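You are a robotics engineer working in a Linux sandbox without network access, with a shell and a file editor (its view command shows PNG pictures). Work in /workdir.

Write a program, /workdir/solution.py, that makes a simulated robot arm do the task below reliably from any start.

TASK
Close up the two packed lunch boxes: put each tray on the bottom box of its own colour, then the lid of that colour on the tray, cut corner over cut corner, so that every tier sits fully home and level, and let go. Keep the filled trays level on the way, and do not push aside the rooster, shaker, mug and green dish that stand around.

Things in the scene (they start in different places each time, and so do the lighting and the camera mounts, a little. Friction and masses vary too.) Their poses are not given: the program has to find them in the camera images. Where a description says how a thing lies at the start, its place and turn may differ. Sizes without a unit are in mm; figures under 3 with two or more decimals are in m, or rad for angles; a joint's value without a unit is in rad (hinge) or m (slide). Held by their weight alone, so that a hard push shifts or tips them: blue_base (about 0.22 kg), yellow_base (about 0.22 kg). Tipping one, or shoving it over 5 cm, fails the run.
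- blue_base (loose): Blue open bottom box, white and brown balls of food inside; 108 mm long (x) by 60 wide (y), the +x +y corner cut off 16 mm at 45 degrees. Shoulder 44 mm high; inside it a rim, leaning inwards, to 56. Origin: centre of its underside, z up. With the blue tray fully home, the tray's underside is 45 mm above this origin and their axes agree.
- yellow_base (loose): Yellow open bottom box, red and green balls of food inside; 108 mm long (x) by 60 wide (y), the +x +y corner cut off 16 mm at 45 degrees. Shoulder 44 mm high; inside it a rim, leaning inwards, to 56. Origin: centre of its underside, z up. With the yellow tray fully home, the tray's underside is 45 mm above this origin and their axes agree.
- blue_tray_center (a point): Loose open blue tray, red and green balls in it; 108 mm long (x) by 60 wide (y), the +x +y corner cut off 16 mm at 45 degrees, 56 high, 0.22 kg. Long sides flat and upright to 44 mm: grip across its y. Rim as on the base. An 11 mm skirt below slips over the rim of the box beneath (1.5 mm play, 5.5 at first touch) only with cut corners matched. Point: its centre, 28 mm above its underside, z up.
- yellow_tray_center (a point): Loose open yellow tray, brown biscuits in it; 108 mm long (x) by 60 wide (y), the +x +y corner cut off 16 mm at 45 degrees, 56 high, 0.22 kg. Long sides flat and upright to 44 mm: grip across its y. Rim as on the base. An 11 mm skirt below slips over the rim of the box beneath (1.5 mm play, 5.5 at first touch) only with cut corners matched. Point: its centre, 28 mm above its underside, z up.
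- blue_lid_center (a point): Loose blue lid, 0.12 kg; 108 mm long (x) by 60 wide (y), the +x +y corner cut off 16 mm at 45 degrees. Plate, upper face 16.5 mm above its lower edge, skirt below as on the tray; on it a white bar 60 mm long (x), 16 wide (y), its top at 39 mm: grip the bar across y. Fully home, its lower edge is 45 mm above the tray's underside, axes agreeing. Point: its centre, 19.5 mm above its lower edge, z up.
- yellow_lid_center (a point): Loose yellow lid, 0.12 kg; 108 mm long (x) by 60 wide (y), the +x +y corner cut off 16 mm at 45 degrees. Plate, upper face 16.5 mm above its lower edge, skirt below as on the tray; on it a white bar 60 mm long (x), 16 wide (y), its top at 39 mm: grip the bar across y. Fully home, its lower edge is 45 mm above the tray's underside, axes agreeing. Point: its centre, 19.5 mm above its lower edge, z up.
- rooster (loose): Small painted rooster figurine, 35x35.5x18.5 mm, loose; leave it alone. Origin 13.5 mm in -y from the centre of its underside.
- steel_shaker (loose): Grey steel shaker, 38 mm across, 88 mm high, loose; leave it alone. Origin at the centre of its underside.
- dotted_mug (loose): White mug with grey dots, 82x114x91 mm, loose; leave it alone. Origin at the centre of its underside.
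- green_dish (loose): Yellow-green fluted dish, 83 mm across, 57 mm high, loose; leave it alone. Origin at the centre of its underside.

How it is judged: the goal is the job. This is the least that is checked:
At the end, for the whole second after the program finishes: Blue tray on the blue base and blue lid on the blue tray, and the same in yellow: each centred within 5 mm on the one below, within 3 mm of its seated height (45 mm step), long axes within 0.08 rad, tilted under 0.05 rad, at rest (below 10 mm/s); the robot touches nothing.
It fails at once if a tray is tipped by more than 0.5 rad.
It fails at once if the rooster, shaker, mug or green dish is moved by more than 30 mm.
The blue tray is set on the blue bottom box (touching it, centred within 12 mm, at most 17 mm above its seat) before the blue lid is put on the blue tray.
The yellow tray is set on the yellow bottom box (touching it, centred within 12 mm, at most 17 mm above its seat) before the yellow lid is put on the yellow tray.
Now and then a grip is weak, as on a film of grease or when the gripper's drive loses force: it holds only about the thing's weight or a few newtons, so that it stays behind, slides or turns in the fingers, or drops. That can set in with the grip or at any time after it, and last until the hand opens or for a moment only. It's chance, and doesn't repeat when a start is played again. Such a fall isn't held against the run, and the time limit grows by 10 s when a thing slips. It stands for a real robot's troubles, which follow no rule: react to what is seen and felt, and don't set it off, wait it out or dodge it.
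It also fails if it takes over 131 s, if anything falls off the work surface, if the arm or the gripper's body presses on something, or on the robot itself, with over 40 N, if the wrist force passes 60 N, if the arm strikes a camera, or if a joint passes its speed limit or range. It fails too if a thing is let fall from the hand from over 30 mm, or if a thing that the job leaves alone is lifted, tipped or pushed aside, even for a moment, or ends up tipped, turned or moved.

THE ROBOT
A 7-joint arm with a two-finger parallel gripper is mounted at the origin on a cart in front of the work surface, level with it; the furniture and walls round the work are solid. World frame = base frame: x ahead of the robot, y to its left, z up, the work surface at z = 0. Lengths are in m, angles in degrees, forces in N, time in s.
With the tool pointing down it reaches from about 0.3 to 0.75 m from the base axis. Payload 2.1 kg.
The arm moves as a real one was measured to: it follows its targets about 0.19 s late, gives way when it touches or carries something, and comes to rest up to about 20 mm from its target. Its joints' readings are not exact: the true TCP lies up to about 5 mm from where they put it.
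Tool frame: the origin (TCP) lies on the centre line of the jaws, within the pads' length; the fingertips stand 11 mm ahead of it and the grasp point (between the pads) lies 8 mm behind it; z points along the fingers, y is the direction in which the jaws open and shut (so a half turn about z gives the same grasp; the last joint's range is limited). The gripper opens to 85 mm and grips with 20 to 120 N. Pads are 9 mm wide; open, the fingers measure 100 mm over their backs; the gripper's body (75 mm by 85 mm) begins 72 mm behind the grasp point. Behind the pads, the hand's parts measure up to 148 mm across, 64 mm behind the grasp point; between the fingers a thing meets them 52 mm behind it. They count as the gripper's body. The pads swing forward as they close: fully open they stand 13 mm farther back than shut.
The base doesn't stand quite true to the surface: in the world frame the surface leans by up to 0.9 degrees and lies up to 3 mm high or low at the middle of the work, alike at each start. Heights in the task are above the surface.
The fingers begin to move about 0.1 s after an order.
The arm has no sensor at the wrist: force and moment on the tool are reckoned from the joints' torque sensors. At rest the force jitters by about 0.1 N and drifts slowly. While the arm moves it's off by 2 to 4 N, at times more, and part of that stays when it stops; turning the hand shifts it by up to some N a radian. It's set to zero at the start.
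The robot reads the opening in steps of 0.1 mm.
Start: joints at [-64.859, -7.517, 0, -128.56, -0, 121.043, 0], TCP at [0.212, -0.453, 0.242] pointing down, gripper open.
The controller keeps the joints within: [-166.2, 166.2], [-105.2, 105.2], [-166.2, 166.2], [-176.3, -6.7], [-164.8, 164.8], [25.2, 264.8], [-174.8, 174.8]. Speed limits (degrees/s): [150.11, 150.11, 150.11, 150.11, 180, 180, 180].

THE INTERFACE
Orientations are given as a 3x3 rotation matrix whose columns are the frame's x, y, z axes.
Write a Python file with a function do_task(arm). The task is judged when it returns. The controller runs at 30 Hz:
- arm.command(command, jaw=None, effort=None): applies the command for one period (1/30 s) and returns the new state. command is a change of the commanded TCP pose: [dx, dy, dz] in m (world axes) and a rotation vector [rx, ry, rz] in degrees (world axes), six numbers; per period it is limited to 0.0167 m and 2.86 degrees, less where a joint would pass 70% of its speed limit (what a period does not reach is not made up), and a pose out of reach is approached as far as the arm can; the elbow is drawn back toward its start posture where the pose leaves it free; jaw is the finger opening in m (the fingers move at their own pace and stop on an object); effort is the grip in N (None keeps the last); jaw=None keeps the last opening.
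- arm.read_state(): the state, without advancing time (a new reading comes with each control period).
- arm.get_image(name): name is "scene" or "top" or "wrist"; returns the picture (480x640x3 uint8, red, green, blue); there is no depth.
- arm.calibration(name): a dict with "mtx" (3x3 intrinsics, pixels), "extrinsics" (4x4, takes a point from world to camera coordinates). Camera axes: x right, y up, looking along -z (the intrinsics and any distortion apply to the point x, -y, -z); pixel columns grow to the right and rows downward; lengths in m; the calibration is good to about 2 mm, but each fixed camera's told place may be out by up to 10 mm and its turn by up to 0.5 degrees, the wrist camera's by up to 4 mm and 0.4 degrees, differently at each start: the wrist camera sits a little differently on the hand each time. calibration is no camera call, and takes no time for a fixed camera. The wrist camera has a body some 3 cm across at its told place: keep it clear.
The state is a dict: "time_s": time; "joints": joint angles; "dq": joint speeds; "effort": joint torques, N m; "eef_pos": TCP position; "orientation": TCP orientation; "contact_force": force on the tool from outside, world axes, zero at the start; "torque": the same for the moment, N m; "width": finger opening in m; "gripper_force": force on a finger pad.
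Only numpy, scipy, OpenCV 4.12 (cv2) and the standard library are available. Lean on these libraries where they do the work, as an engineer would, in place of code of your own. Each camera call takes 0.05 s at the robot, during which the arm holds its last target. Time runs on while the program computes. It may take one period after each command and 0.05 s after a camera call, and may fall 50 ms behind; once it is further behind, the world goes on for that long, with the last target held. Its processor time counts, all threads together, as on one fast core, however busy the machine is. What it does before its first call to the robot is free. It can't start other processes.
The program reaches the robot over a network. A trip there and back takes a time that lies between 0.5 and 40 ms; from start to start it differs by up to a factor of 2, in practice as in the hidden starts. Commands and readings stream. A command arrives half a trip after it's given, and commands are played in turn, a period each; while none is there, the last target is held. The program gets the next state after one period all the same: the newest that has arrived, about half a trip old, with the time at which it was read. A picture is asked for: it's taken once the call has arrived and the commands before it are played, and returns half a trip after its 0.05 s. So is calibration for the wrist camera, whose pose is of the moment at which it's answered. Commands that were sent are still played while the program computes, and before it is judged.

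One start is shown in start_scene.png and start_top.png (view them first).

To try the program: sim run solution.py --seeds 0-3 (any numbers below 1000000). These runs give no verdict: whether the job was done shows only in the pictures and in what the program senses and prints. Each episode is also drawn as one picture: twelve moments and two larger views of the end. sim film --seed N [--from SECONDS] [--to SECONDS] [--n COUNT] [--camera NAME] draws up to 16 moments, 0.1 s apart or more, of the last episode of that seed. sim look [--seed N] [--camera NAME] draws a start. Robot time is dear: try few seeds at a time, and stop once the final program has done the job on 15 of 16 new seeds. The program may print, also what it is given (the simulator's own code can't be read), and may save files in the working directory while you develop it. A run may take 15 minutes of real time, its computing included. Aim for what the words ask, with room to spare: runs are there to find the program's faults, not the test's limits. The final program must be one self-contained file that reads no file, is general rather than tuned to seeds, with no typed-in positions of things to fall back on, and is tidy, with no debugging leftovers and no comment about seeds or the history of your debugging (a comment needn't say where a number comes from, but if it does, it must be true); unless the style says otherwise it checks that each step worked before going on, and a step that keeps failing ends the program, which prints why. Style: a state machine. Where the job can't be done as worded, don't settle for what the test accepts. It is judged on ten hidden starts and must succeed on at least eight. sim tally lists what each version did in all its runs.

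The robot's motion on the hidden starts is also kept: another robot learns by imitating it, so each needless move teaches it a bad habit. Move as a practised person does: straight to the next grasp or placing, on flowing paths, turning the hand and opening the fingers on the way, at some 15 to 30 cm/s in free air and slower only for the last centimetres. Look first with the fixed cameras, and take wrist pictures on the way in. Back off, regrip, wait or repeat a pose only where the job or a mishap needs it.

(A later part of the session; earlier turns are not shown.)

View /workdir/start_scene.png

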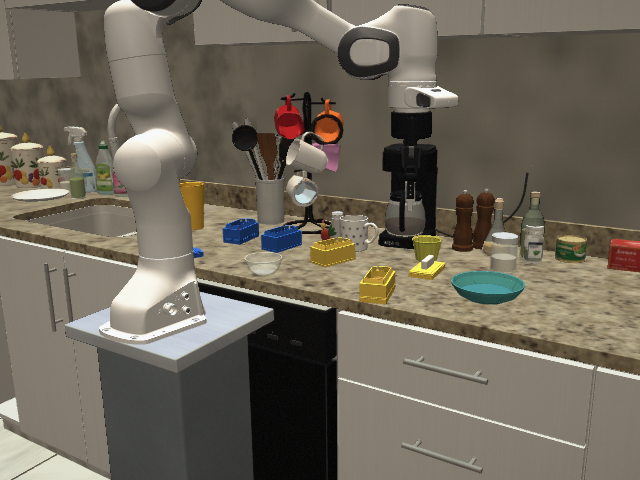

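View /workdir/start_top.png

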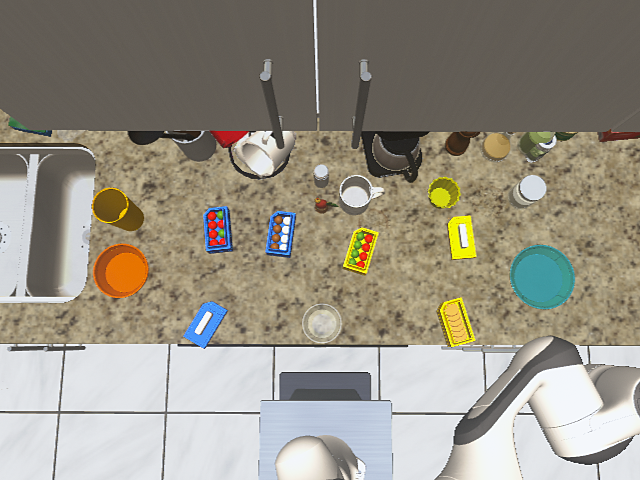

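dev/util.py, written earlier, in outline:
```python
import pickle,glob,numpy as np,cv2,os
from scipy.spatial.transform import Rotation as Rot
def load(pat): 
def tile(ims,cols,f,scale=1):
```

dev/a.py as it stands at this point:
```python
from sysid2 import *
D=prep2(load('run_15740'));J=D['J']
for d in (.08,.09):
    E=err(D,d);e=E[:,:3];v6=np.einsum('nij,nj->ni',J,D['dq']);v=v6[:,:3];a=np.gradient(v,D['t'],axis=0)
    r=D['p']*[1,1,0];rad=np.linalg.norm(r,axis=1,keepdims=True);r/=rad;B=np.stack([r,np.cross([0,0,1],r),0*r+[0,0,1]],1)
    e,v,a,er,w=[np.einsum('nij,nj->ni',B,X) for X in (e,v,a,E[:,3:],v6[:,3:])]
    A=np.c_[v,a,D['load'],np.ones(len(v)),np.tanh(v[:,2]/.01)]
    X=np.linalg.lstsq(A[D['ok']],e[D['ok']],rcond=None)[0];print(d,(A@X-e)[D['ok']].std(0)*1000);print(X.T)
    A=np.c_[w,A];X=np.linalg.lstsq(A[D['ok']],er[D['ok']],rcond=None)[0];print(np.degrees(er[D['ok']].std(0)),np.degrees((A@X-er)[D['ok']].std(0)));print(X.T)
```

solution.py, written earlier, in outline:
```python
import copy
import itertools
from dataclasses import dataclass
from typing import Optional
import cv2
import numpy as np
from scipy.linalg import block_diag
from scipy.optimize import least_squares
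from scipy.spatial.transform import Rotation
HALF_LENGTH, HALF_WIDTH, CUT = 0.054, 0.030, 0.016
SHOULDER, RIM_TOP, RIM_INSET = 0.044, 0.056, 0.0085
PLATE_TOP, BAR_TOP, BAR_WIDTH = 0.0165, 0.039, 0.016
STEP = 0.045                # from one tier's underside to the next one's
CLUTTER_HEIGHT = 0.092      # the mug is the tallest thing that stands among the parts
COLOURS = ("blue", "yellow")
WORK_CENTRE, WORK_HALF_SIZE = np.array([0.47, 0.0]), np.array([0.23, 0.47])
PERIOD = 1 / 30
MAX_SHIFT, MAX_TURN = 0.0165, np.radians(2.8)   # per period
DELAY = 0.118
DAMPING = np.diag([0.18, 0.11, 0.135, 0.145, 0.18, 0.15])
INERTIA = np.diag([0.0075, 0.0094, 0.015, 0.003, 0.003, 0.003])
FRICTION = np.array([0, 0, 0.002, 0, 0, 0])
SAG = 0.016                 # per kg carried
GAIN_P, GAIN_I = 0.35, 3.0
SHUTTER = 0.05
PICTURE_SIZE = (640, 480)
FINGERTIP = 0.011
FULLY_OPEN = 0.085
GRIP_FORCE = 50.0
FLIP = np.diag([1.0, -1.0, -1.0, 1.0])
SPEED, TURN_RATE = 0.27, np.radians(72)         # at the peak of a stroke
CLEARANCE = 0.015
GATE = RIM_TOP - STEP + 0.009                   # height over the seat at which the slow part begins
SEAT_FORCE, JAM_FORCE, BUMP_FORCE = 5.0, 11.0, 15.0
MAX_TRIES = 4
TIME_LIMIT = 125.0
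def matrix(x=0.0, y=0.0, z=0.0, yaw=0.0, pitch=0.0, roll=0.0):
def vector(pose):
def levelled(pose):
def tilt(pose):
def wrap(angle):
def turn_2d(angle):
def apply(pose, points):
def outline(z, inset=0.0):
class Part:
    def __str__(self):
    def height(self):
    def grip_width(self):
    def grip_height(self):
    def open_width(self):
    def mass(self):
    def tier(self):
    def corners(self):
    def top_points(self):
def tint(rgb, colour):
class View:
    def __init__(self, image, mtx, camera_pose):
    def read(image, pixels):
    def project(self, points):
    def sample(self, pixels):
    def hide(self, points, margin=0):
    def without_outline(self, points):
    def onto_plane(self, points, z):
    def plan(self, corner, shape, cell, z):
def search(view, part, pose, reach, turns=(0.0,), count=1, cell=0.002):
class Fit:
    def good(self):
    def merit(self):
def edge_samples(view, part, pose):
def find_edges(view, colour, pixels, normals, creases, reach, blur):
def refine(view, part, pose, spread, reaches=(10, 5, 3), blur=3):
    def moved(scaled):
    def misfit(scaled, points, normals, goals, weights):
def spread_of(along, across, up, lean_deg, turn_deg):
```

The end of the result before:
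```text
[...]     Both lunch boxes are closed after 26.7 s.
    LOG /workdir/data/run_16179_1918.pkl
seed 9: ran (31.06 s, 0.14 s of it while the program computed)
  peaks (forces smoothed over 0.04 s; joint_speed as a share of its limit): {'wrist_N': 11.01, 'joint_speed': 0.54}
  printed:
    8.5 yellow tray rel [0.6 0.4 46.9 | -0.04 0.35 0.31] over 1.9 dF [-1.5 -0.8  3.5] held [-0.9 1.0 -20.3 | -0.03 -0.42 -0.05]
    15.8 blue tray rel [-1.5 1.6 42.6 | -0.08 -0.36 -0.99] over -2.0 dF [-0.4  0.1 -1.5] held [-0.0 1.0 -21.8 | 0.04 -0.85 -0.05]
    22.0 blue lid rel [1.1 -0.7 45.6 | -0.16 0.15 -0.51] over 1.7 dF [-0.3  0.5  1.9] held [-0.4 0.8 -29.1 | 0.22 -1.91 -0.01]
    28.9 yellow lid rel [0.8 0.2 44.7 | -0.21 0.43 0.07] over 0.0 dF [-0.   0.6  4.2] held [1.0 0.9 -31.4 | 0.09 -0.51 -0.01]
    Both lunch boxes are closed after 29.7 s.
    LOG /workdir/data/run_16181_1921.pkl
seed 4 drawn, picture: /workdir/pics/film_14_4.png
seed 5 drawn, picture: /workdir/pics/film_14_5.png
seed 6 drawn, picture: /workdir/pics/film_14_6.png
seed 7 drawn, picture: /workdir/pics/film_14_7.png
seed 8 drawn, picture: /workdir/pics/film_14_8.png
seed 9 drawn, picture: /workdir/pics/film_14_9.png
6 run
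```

```bash
cd /workdir; python3 dev/show.py run_16115 17 22.3 ; cp pics/a.png pics/c.png; echo; python3 dev/show.py run_16109 15.5 21; cp pics/a.png pics/d.png;echo; python3 dev/show.py run_16179 3 20; cp pics/a.png pics/e.png; echo; python3 dev/show.py run_16112 1 6
```

View /workdir/pics/e.png

View /workdir/pics/b.png

View /workdir/pics/c.png

```text
17.17 carry yellow tray
 img 18.01 [390. 235. 109.]
      yellow tray [386.6 249.   80.2] [ 3.6 -1.1 -0.6] sup 1.00 len 0.21 err 0.35
 img 18.25 [412. 174. 119.]
      yellow tray [409.8 185.1  98.2] [-4.5 -1.  -0.5] sup 1.00 len 0.19 err 0.36
      yellow base [448.   74.8  -7. ] [-19.1  -0.6  -0. ] sup 0.82 len 0.18 err 0.53
 img 18.82 [443.  72. 102.]
      yellow tray [442.1  72.9  84.1] [-19.3   0.6  -0.3] sup 0.97 len 0.12 err 0.34
      yellow base [448.3  79.9  -6.2] [-19.1  -0.8  -0.2] sup 0.98 len 0.14 err 0.43
18.82 seat yellow tray
 img 20.41 [450.  81.  66.]
      yellow tray [451.7  81.2  44.8] [-18.8  -0.7   0.2] sup 0.98 len 0.13 err 0.52
20.41 lift_off yellow tray
20.41 carry yellow tray
 img 20.55 [450.  81.  66.]
      yellow tray [451.9  81.3  45.1] [-18.8  -0.8   0.2] sup 1.00 len 0.13 err 0.46
      yellow base [450.1  80.4  -5.6] [-19.1  -0.9  -0.2] sup 1.00 len 0.14 err 0.29
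 img 20.70 [450.  81.  69.]
      yellow tray [452.1  81.2  46.9] [-18.9  -0.6   0.3] sup 1.00 len 0.13 err 0.49
      yellow base [449.8  80.3  -4.5] [-19.2  -0.5  -0.2] sup 1.00 len 0.14 err 0.23
 img 20.84 [448.  80.  78.]
      yellow tray [450.   80.6  53.9] [-19.   -0.2   0.2] sup 1.00 len 0.12 err 0.48
      yellow base [450.   80.3  -4.9] [-19.1  -0.9  -0.3] sup 1.00 len 0.14 err 0.27
20.84 seat yellow tray
21.81 release yellow tray
 img 22.16 [452.  82.  66.]
      yellow tray [451.9  81.6  44.3] [-19.1  -0.4  -1.4] sup 0.80 len 0.31 err 0.82
22.16 choose yellow tray
22.16 reach yellow lid

15.72 carry blue tray
 img 16.59 [408. 192. 114.]
      blue tray [400.3 202.9  86.4] [-21.7  -1.2  -0.3] sup 1.00 len 0.20 err 0.31
      blue base [480.3 101.1   0. ] [-4.8  0.   0. ] sup 0.00 len 0.00 err 2.00
 img 16.73 [432. 161. 123.]
      blue tray [425.6 171.6 100. ] [-16.7  -1.1  -0.2] sup 1.00 len 0.19 err 0.30
      blue base [482.7  97.7  -2.5] [-3.6 -0.1  0. ] sup 1.00 len 0.07 err 0.27
 img 17.24 [482.  93.  98.]
      blue tray [481.6  96.3  82. ] [-4.2  1.  -0. ] sup 0.94 len 0.14 err 0.51
      blue base [482.6 100.   -2.3] [-5.5 -0.4 -0. ] sup 1.00 len 0.15 err 0.37
17.24 seat blue tray
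 img 18.88 [482. 100.  70.]
      blue tray [482.9 100.6  48.9] [-5.6 -0.7  0.3] sup 1.00 len 0.13 err 0.42
18.88 lift_off blue tray
18.88 carry blue tray
 img 19.02 [482. 100.  70.]
      blue tray [483.  100.7  49.2] [-5.6 -0.8  0.3] sup 1.00 len 0.13 err 0.41
      blue base [482.5  99.8  -1.1] [-5.9 -0.6 -0.1] sup 1.00 len 0.14 err 0.23
 img 19.17 [483. 100.  73.]
      blue tray [483.7 100.8  51. ] [-5.6 -0.8  0.3] sup 1.00 len 0.13 err 0.41
      blue base [482.3 100.   -0.6] [-5.2 -0.8 -0.2] sup 1.00 len 0.14 err 0.29
 img 19.32 [480. 100.  84.]
      blue tray [482.3 100.7  59.2] [-5.6 -0.5  0.3] sup 1.00 len 0.14 err 0.39
      blue base [482.5  99.6  -0.7] [-5.9 -0.9 -0.3] sup 1.00 len 0.14 err 0.21
19.32 seat blue tray
20.28 release blue tray
 img 20.67 [485. 101.  70.]
      blue tray [484.8 101.   48.7] [-5.7 -0.3 -1.1] sup 0.96 len 0.38 err 0.69
20.67 choose blue tray
20.67 reach blue lid

3.23 carry yellow tray
 img 4.08 [ 410. -233.  112.]
      yellow tray [ 401.4 -243.4   83.3] [20.   0.6 -0.5] sup 1.00 len 0.20 err 0.35
      yellow base [ 498.1 -153.7    0. ] [-5. -0. -0.] sup 0.18 len 0.01 err 1.70
 img 4.22 [ 437. -208.  123.]
      yellow tray [ 429.7 -218.4   98.7] [13.5  0.4 -0.6] sup 1.00 len 0.20 err 0.33
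      yellow base [ 498.7 -149.4   -0. ] [-6.1 -0.4 -0.1] sup 1.00 len 0.13 err 0.32
 img 4.77 [ 497. -142.  103.]
      yellow tray [ 496.8 -146.    85.4] [-6.1  0.5  0.5] sup 1.00 len 0.14 err 0.44
      yellow base [ 495.3 -151.9    0.2] [-5.9 -0.3 -0.2] sup 1.00 len 0.15 err 0.26
4.77 seat yellow tray
6.33 release yellow tray
 img 6.72 [ 494. -151.   71.]
      yellow tray [ 495.  -151.8   49.8] [-5.8 -0.5  0.6] sup 1.00 len 0.38 err 0.42
6.72 choose yellow tray
6.72 reach yellow lid
 img 8.16 [ 482. -295.  115.]
      yellow lid [ 470.1 -376.7    3.2] [-46.6  -1.   -0.1] sup 1.00 len 0.25 err 0.30
 img 8.57 [ 474. -375.   66.]
      yellow lid [ 471.5 -374.5    5.3] [-46.5  -0.6  -0.3] sup 1.00 len 0.26 err 0.40
9.27 grasp yellow lid
9.63 carry yellow lid
 img 10.41 [ 483. -294.  137.]
      yellow lid [ 482.  -310.3   94.5] [-35.8  -1.8   0.8] sup 1.00 len 0.25 err 0.26
 img 10.62 [ 484. -231.  175.]
      yellow lid [ 483.8 -245.9  137.8] [-24.7  -1.8   0.7] sup 0.99 len 0.24 err 0.25
      yellow tray [ 493.4 -149.2   50.3] [-5.1 -0.4  0.7] sup 0.99 len 0.49 err 0.43
 img 11.13 [ 493. -145.  165.]
      yellow lid [ 492.4 -149.3  136.1] [-5.2  0.5  0.2] sup 1.00 len 0.19 err 0.25
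      yellow tray [ 494.4 -152.    49.8] [-5.4 -0.5  0.8] sup 1.00 len 0.23 err 0.56
11.13 seat yellow lid
12.10 release yellow lid
 img 12.47 [ 496. -151.  125.]
      yellow lid [ 494.8 -152.4   93.2] [-5.  -0.1  0.7] sup 0.96 len 0.39 err 0.52
12.47 choose yellow lid
12.47 reach blue tray
 img 14.59 [388. 177. 140.]
      blue tray [367.2 235.5  -2.4] [-26.5  -0.4   1.2] sup 1.00 len 0.41 err 0.39
 img 14.97 [371. 230.  89.]
      blue tray [366.8 231.5  -0.5] [-26.3  -0.8   0.7] sup 0.99 len 0.40 err 0.34
15.73 grasp blue tray
16.07 carry blue tray
 img 16.94 [435. 202. 115.]
      blue tray [425.6 203.7  86.5] [-12.5  -1.2  -0.9] sup 1.00 len 0.19 err 0.22
      blue base [531.8 151.4   0. ] [11.4  0.   0. ] sup 0.00 len 0.00 err 2.00
 img 17.08 [467. 187. 126.]
      blue tray [458.5 189.7 103.2] [-5.6 -1.  -0.7] sup 1.00 len 0.20 err 0.30
      blue base [531.8 151.4   0. ] [11.4  0.   0. ] sup 0.00 len 0.00 err 2.00
 img 17.53 [531. 150. 102.]
      blue tray [531.2 150.3  85.5] [11.   0.8  0.2] sup 1.00 len 0.14 err 0.30
      blue base [533.8 151.3  -1.9] [10.8 -0.4  0. ] sup 0.69 len 0.10 err 0.89
17.53 lift_off blue tray
17.53 carry blue tray
 img 17.68 [532. 149.  94.]
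      blue tray [533.2 147.6  75.1] [11.6  1.2  0.4] sup 1.00 len 0.10 err 0.23
      blue base [535.  150.7  -4.6] [10.7 -0.5 -0.1] sup 1.00 len 0.14 err 0.31
 img 17.82 [534. 151.  96.]
      blue tray [535.  149.   73.4] [11.6  0.7  0.4] sup 1.00 len 0.12 err 0.28
      blue base [534.8 150.7  -3.8] [10.9 -0.3 -0.1] sup 1.00 len 0.15 err 0.30
 img 17.97 [536. 152. 102.]
      blue tray [537.7 150.5  79. ] [11.7  0.   0.4] sup 1.00 len 0.13 err 0.26
      blue base [534.9 150.7  -3. ] [10.8 -0.2 -0.2] sup 0.98 len 0.15 err 0.35
17.97 seat blue tray
19.37 release blue tray
 img 19.74 [533. 153.  68.]
      blue tray [534.9 151.4  46.2] [10.6 -0.1 -0.9] sup 0.86 len 0.33 err 0.77
19.74 choose blue tray
19.74 reach blue lid

 img 1.07 [ 306. -380.  163.]
      blue tray [ 394.2 -308.5    5.2] [-4.8 -0.7 -0. ] sup 1.00 len 0.41 err 0.23
 img 1.60 [ 390. -306.   92.]
      blue tray [ 394.9 -308.1    6.1] [-4.9 -0.9 -0.4] sup 1.00 len 0.41 err 0.30
2.33 grasp blue tray
2.67 carry blue tray
 img 3.50 [ 440. -229.  110.]
      blue tray [ 427.3 -245.7   83.6] [-7.1  6.2 -0.1] sup 0.50 len 0.10 err 1.47
      blue tray [ 433.2 -244.    49. ] [-6.8 -1.3 -0.3] sup 0.98 len 0.29 err 0.57
      blue base [ 496.3 -131.7    3.1] [-11.5  -0.7  -0. ] sup 0.85 len 0.32 err 0.45
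 img 3.67 [ 462. -190.  121.]
      blue tray [ 456.3 -202.2   64.8] [-7.9 -1.2 -0.4] sup 0.97 len 0.29 err 0.58
      blue base [ 496.7 -130.7    4.4] [-11.6  -0.8  -0.3] sup 0.91 len 0.27 err 0.41
 img 4.14 [ 496. -131.  139.]
      blue tray [ 493.4 -134.4   85. ] [-11.   -0.3  -0.1] sup 0.98 len 0.16 err 0.51
      blue base [ 495.4 -132.7    2.6] [-11.2  -1.   -0.4] sup 0.96 len 0.14 err 0.62
4.14 seat blue tray
4.88 release blue tray
 img 5.31 [ 499. -131.  104.]
      blue tray [ 496.2 -131.7   49.4] [-11.3  -0.6  -0.8] sup 0.95 len 0.49 err 0.56
5.31 choose blue tray
5.31 reach yellow tray
```

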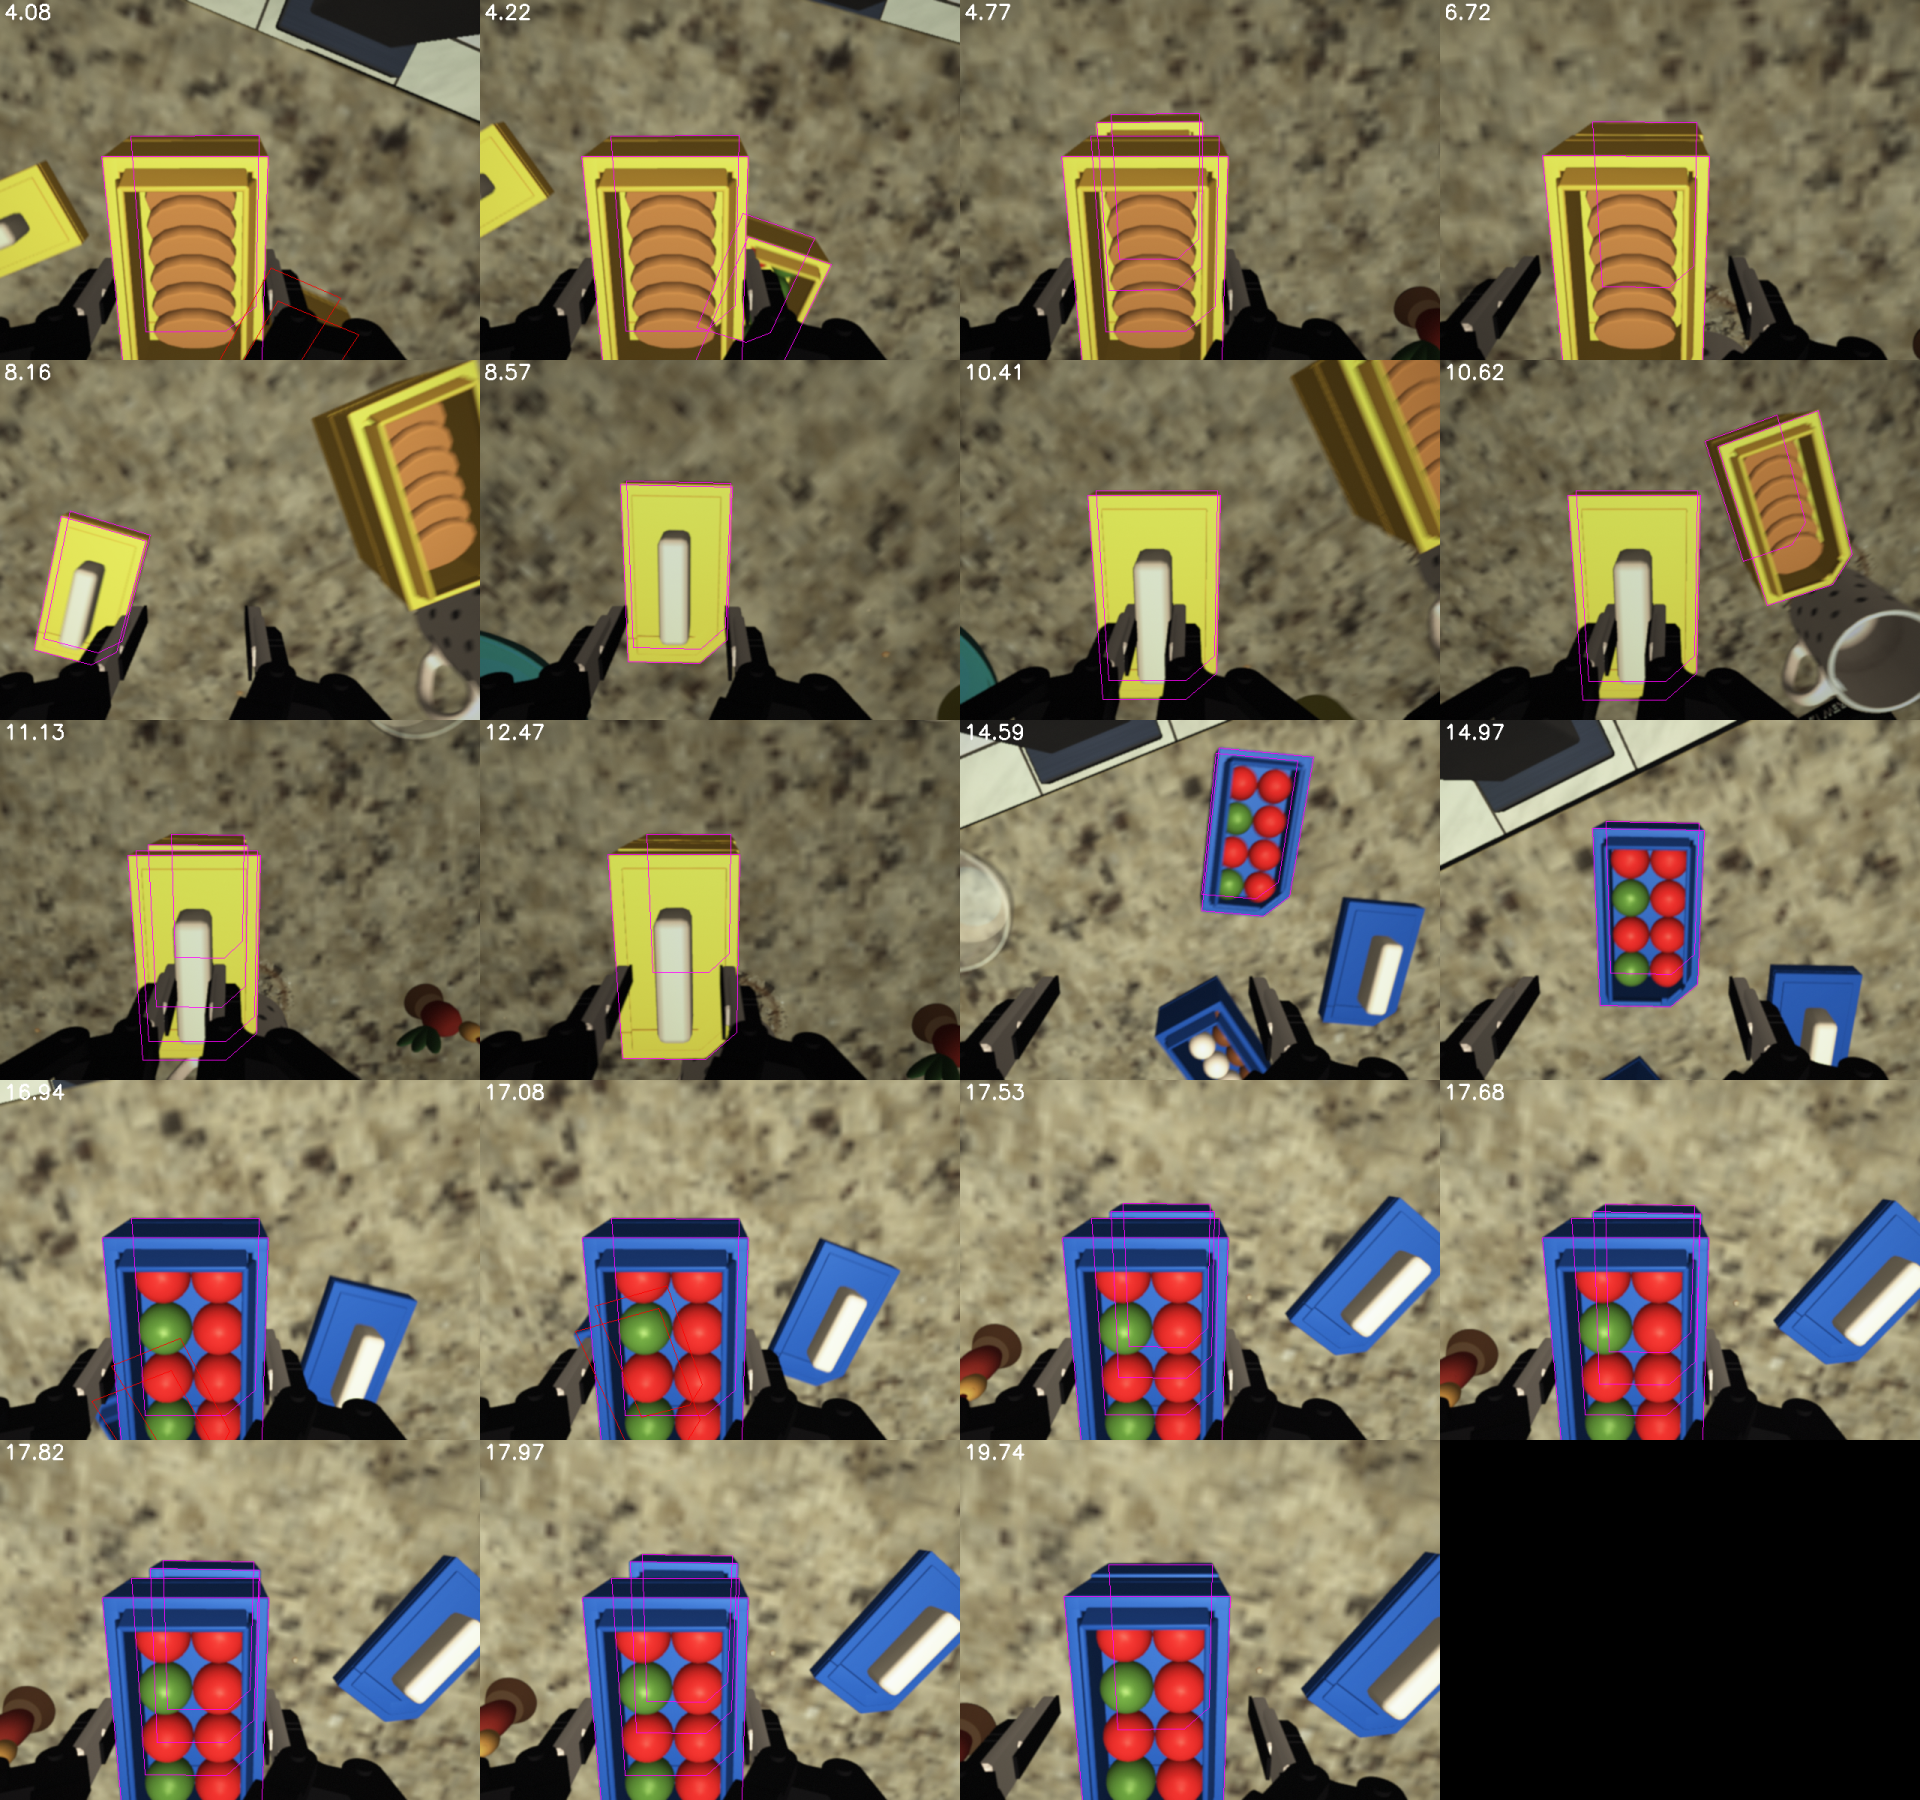

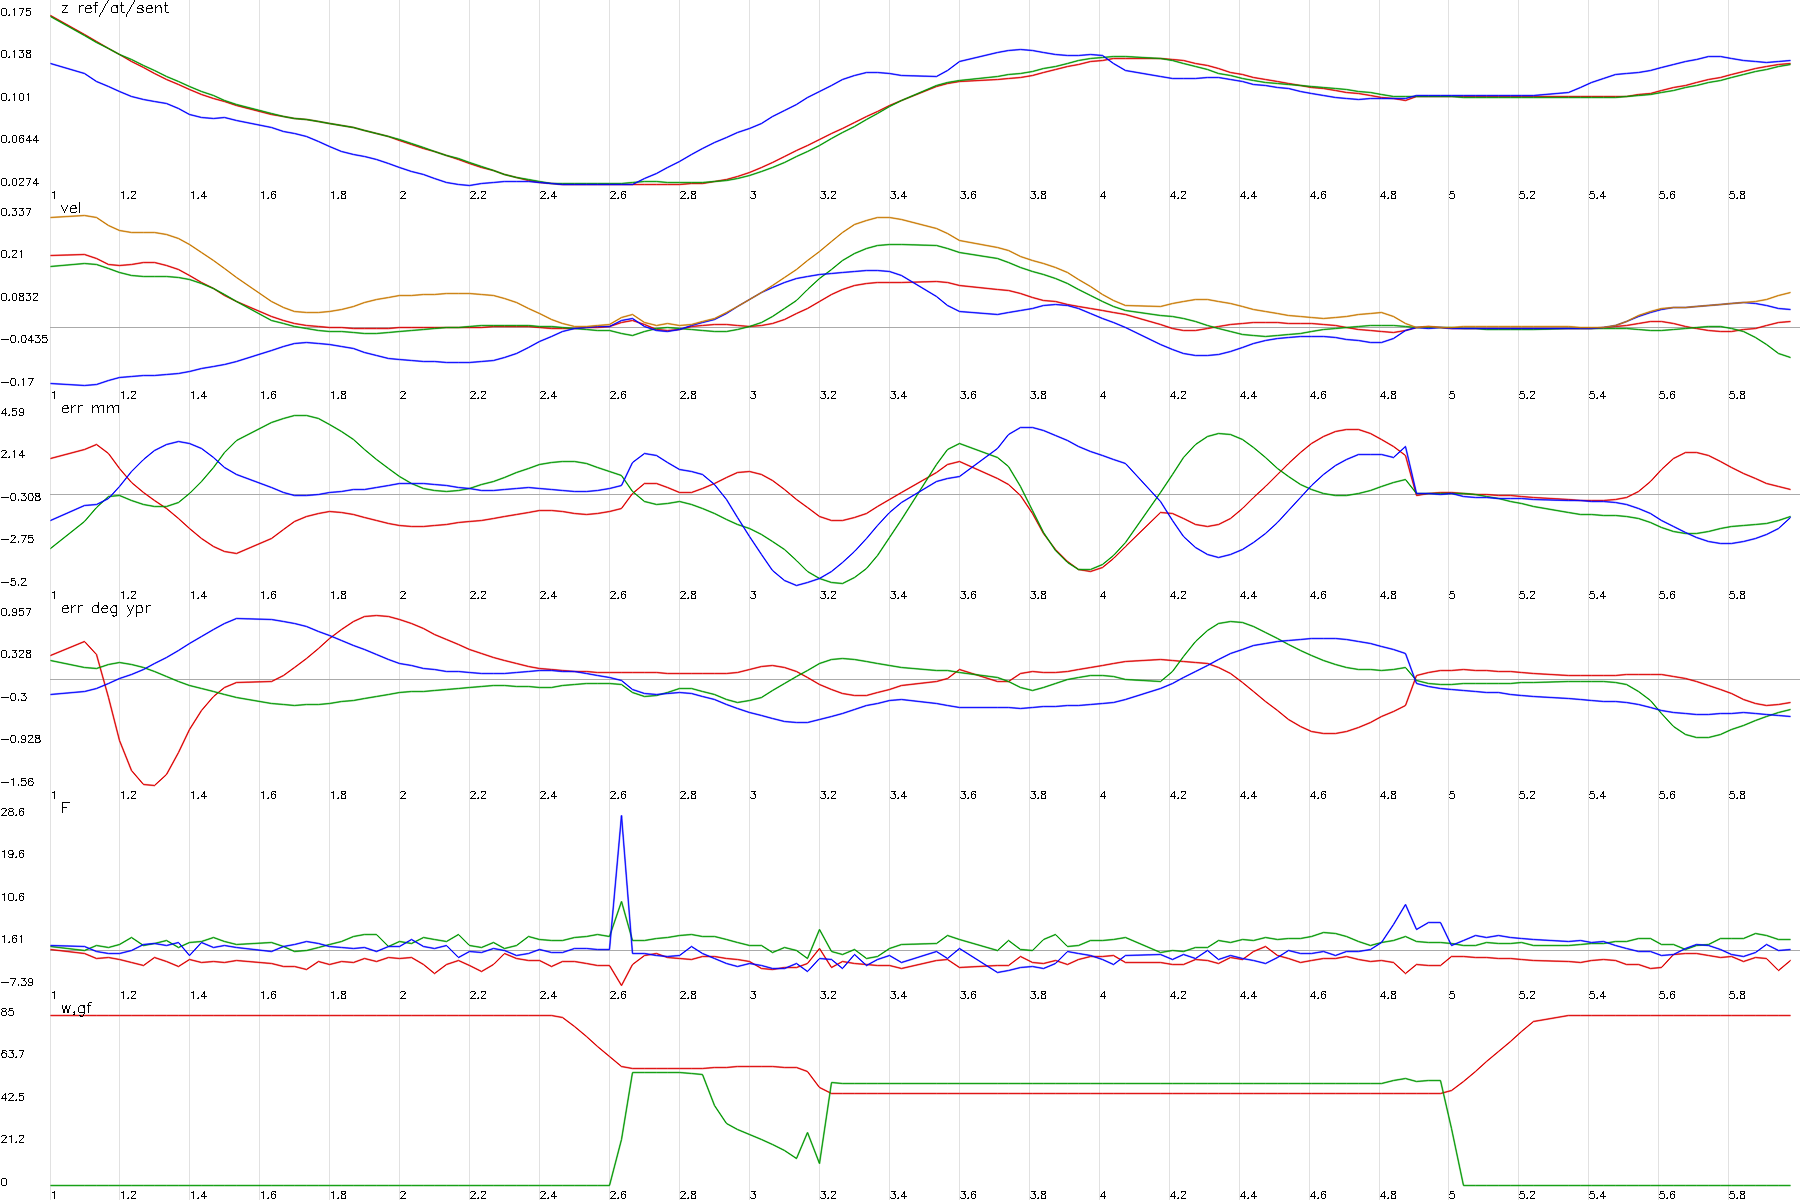

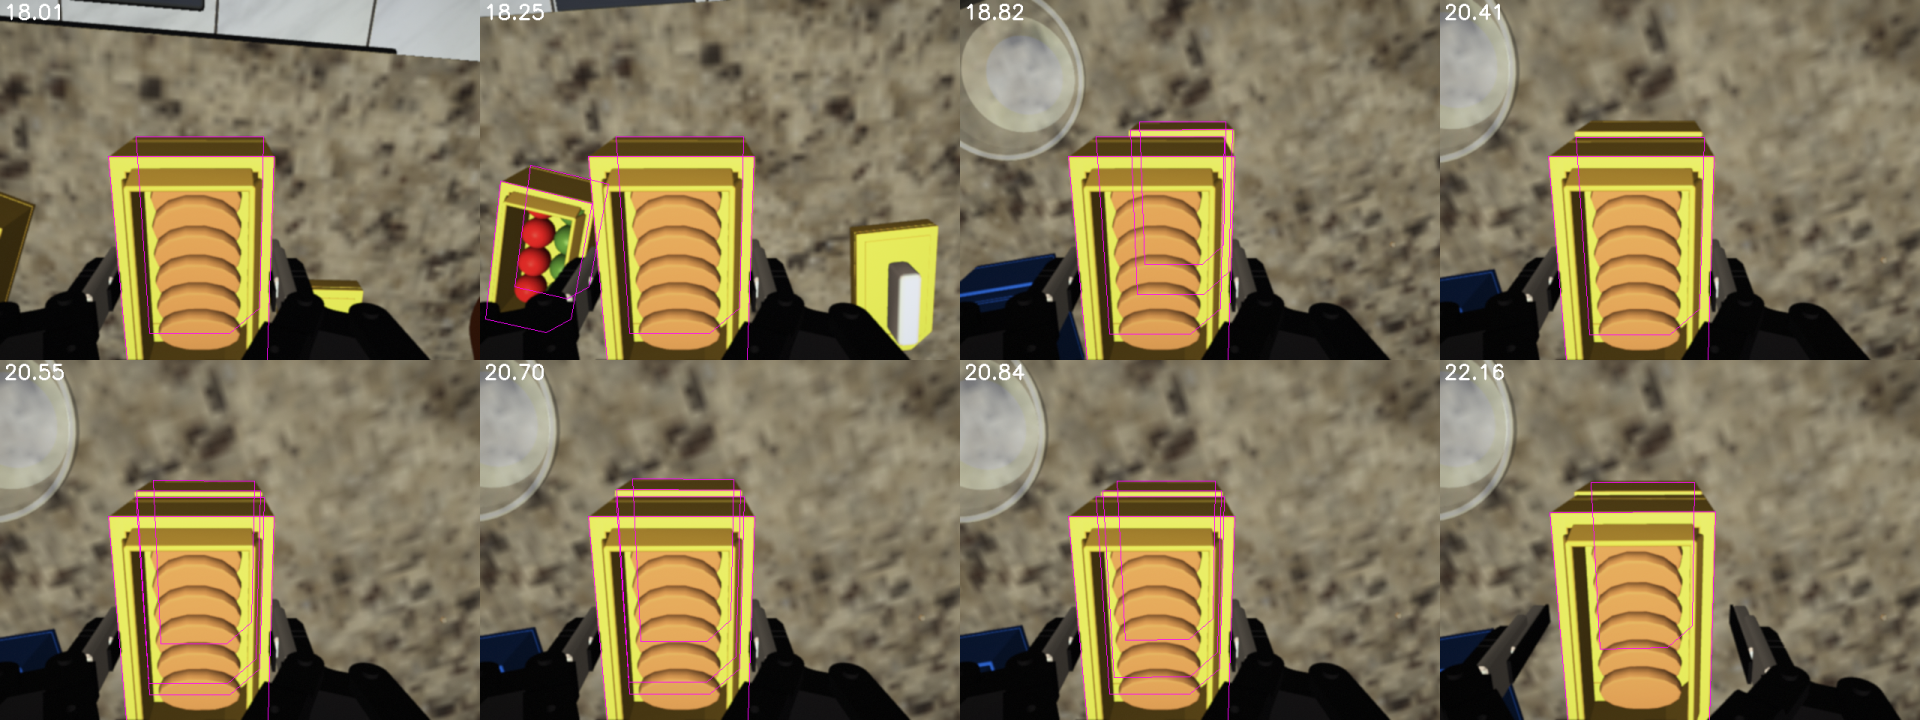

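```bash
cd /workdir; cat > dev/replay.py <<'E'
from util import *
import sys,time; sys.path.insert(0,'/workdir')
import solution as S
cv2.setNumThreads(1)
def hand(s):
    T=np.eye(4);T[:3,:3]=s['orientation'];T[:3,3]=s['eef_pos'];return T@S.FLIP
def frames(L):
    "yields dict(t,state,view maker,fits)"
    cw=[e for e in L if e[0]=='cal' and e[1]=='wrist'][0];mount=np.linalg.inv(hand(cw[3]))@np.linalg.inv(cw[2]['extrinsics'])
    St=[e[4] for e in L if e[0] in('cmd','img')];ts=np.array([s['time_s'] for s in St]);V=np.array([S.vector(hand(s)) for s in St])
    out=[];st=None
    for e in L:
        if e[0]=='note' and e[1]=='state': st=e[2],e[4]
        if e[0]=='img' and e[1]=='wrist':
            t=e[4]['time_s']-.05;H=S.matrix(*[np.interp(t,ts,V[:,j]) for j in range(6)])
            out.append(dict(t=t+.05,state=st[0],part=st[1],H=H,im=e[2],K=cw[2]['mtx'],cam=H@mount,w=e[4]['width'],fits=[]))
        if e[0]=='note' and e[1]=='fit' and out: out[-1]['fits'].append(e[2:])
    return out
def view(F): return S.View(F['im'],F['K'],F['cam'])
E
cat > dev/a.py <<'E'
from replay import *
import collections
acc=collections.defaultdict(list)
for f in sorted(glob.glob('data/run_16[01]*')):
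    for F in frames(pickle.load(open(f,'rb'))):
        if F['state']!='reach' or not F['fits']: continue
        n,_,pose,sup,ln,*_=F['fits'][-1];c,k=n.split()
        if ln<.33: continue
        p=S.Part(c,k,pose);v=view(F);pts,nr,cr=S.edge_samples(v,p,pose);px=v.project(S.apply(pose,pts))
        off,found,clear=S.find_edges(v,c,px,nr,cr,4,3)
        top=p.corners()[0,2]
        typ=np.where(cr,'crease',np.where(pts[:,2]<1e-4,'foot',np.where(abs(pts[:,2]-top)<1e-4,'top',np.where(pts[:,2]<top,'vert','rim'))))
        side=np.where(pts[:,0]<-.0539,'near',np.where(pts[:,0]>.039,'far',np.where(pts[:,1]>0,'+y','-y')))
        for a,b,o,fd in zip(typ,side,off,found):
            if fd: acc[c,k,a,b].append(o)
for k in sorted(acc): 
    if len(acc[k])>25: print(*k,len(acc[k]),'%.2f %.2f'%(np.median(acc[k]),np.std(acc[k])))
Fs=frames(load('run_16115'))
ims=[]
for F in Fs:
    if abs(F['t']-18.82)<.02 or abs(F['t']-22.16)<.02:
        n,_,pose,*_,P,cs=F['fits'][-1];v=view(F);p=S.Part(*n.split(),pose,S.Part('a','base',pose) if 'tray' in n else None)
        o=cv2.resize(F['im'][140:240,140:400],None,fx=7,fy=7,interpolation=cv2.INTER_CUBIC)
        pts,nr,cr=S.edge_samples(v,p,pose)
        for q in v.project(S.apply(pose,pts)): cv2.circle(o,tuple(np.rint((q-[140,140]+.5)*7).astype(int)),2,(255,0,255),-1)
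        ims.append(o)
tile(ims,1,'a.png')
E
python3 dev/a.py
```

View /workdir/pics/a.png

```text
blue lid crease -y 31 0.62 0.26
blue lid foot -y 62 -0.65 0.50
blue lid top +y 60 -0.40 0.14
blue lid top far 42 0.59 0.31
blue tray crease near 140 0.34 0.27
blue tray foot -y 62 -0.20 0.26
blue tray foot near 134 -0.01 0.25
blue tray top +y 240 0.25 0.32
blue tray top -y 186 0.09 0.13
blue tray top far 184 0.01 0.31
blue tray vert far 28 -0.01 0.17
blue tray vert near 188 -0.60 0.96
yellow lid crease -y 62 0.50 0.11
yellow lid foot +y 60 -0.32 0.13
yellow lid foot -y 93 -0.81 0.33
yellow lid top +y 90 -0.30 0.20
yellow lid top -y 62 -0.17 0.10
yellow lid top far 115 0.28 0.36
yellow lid top near 80 0.31 0.28
yellow tray crease -y 93 0.11 0.13
yellow tray crease near 160 0.18 0.16
yellow tray foot +y 30 0.11 0.44
yellow tray foot -y 93 -0.20 0.28
yellow tray foot near 200 -0.09 0.29
yellow tray rim far 38 0.13 1.02
yellow tray top +y 270 0.42 0.27
yellow tray top -y 217 0.23 0.20
yellow tray top far 210 -0.06 0.21
yellow tray vert far 42 -0.19 1.57
yellow tray vert near 224 -0.40 0.56
```

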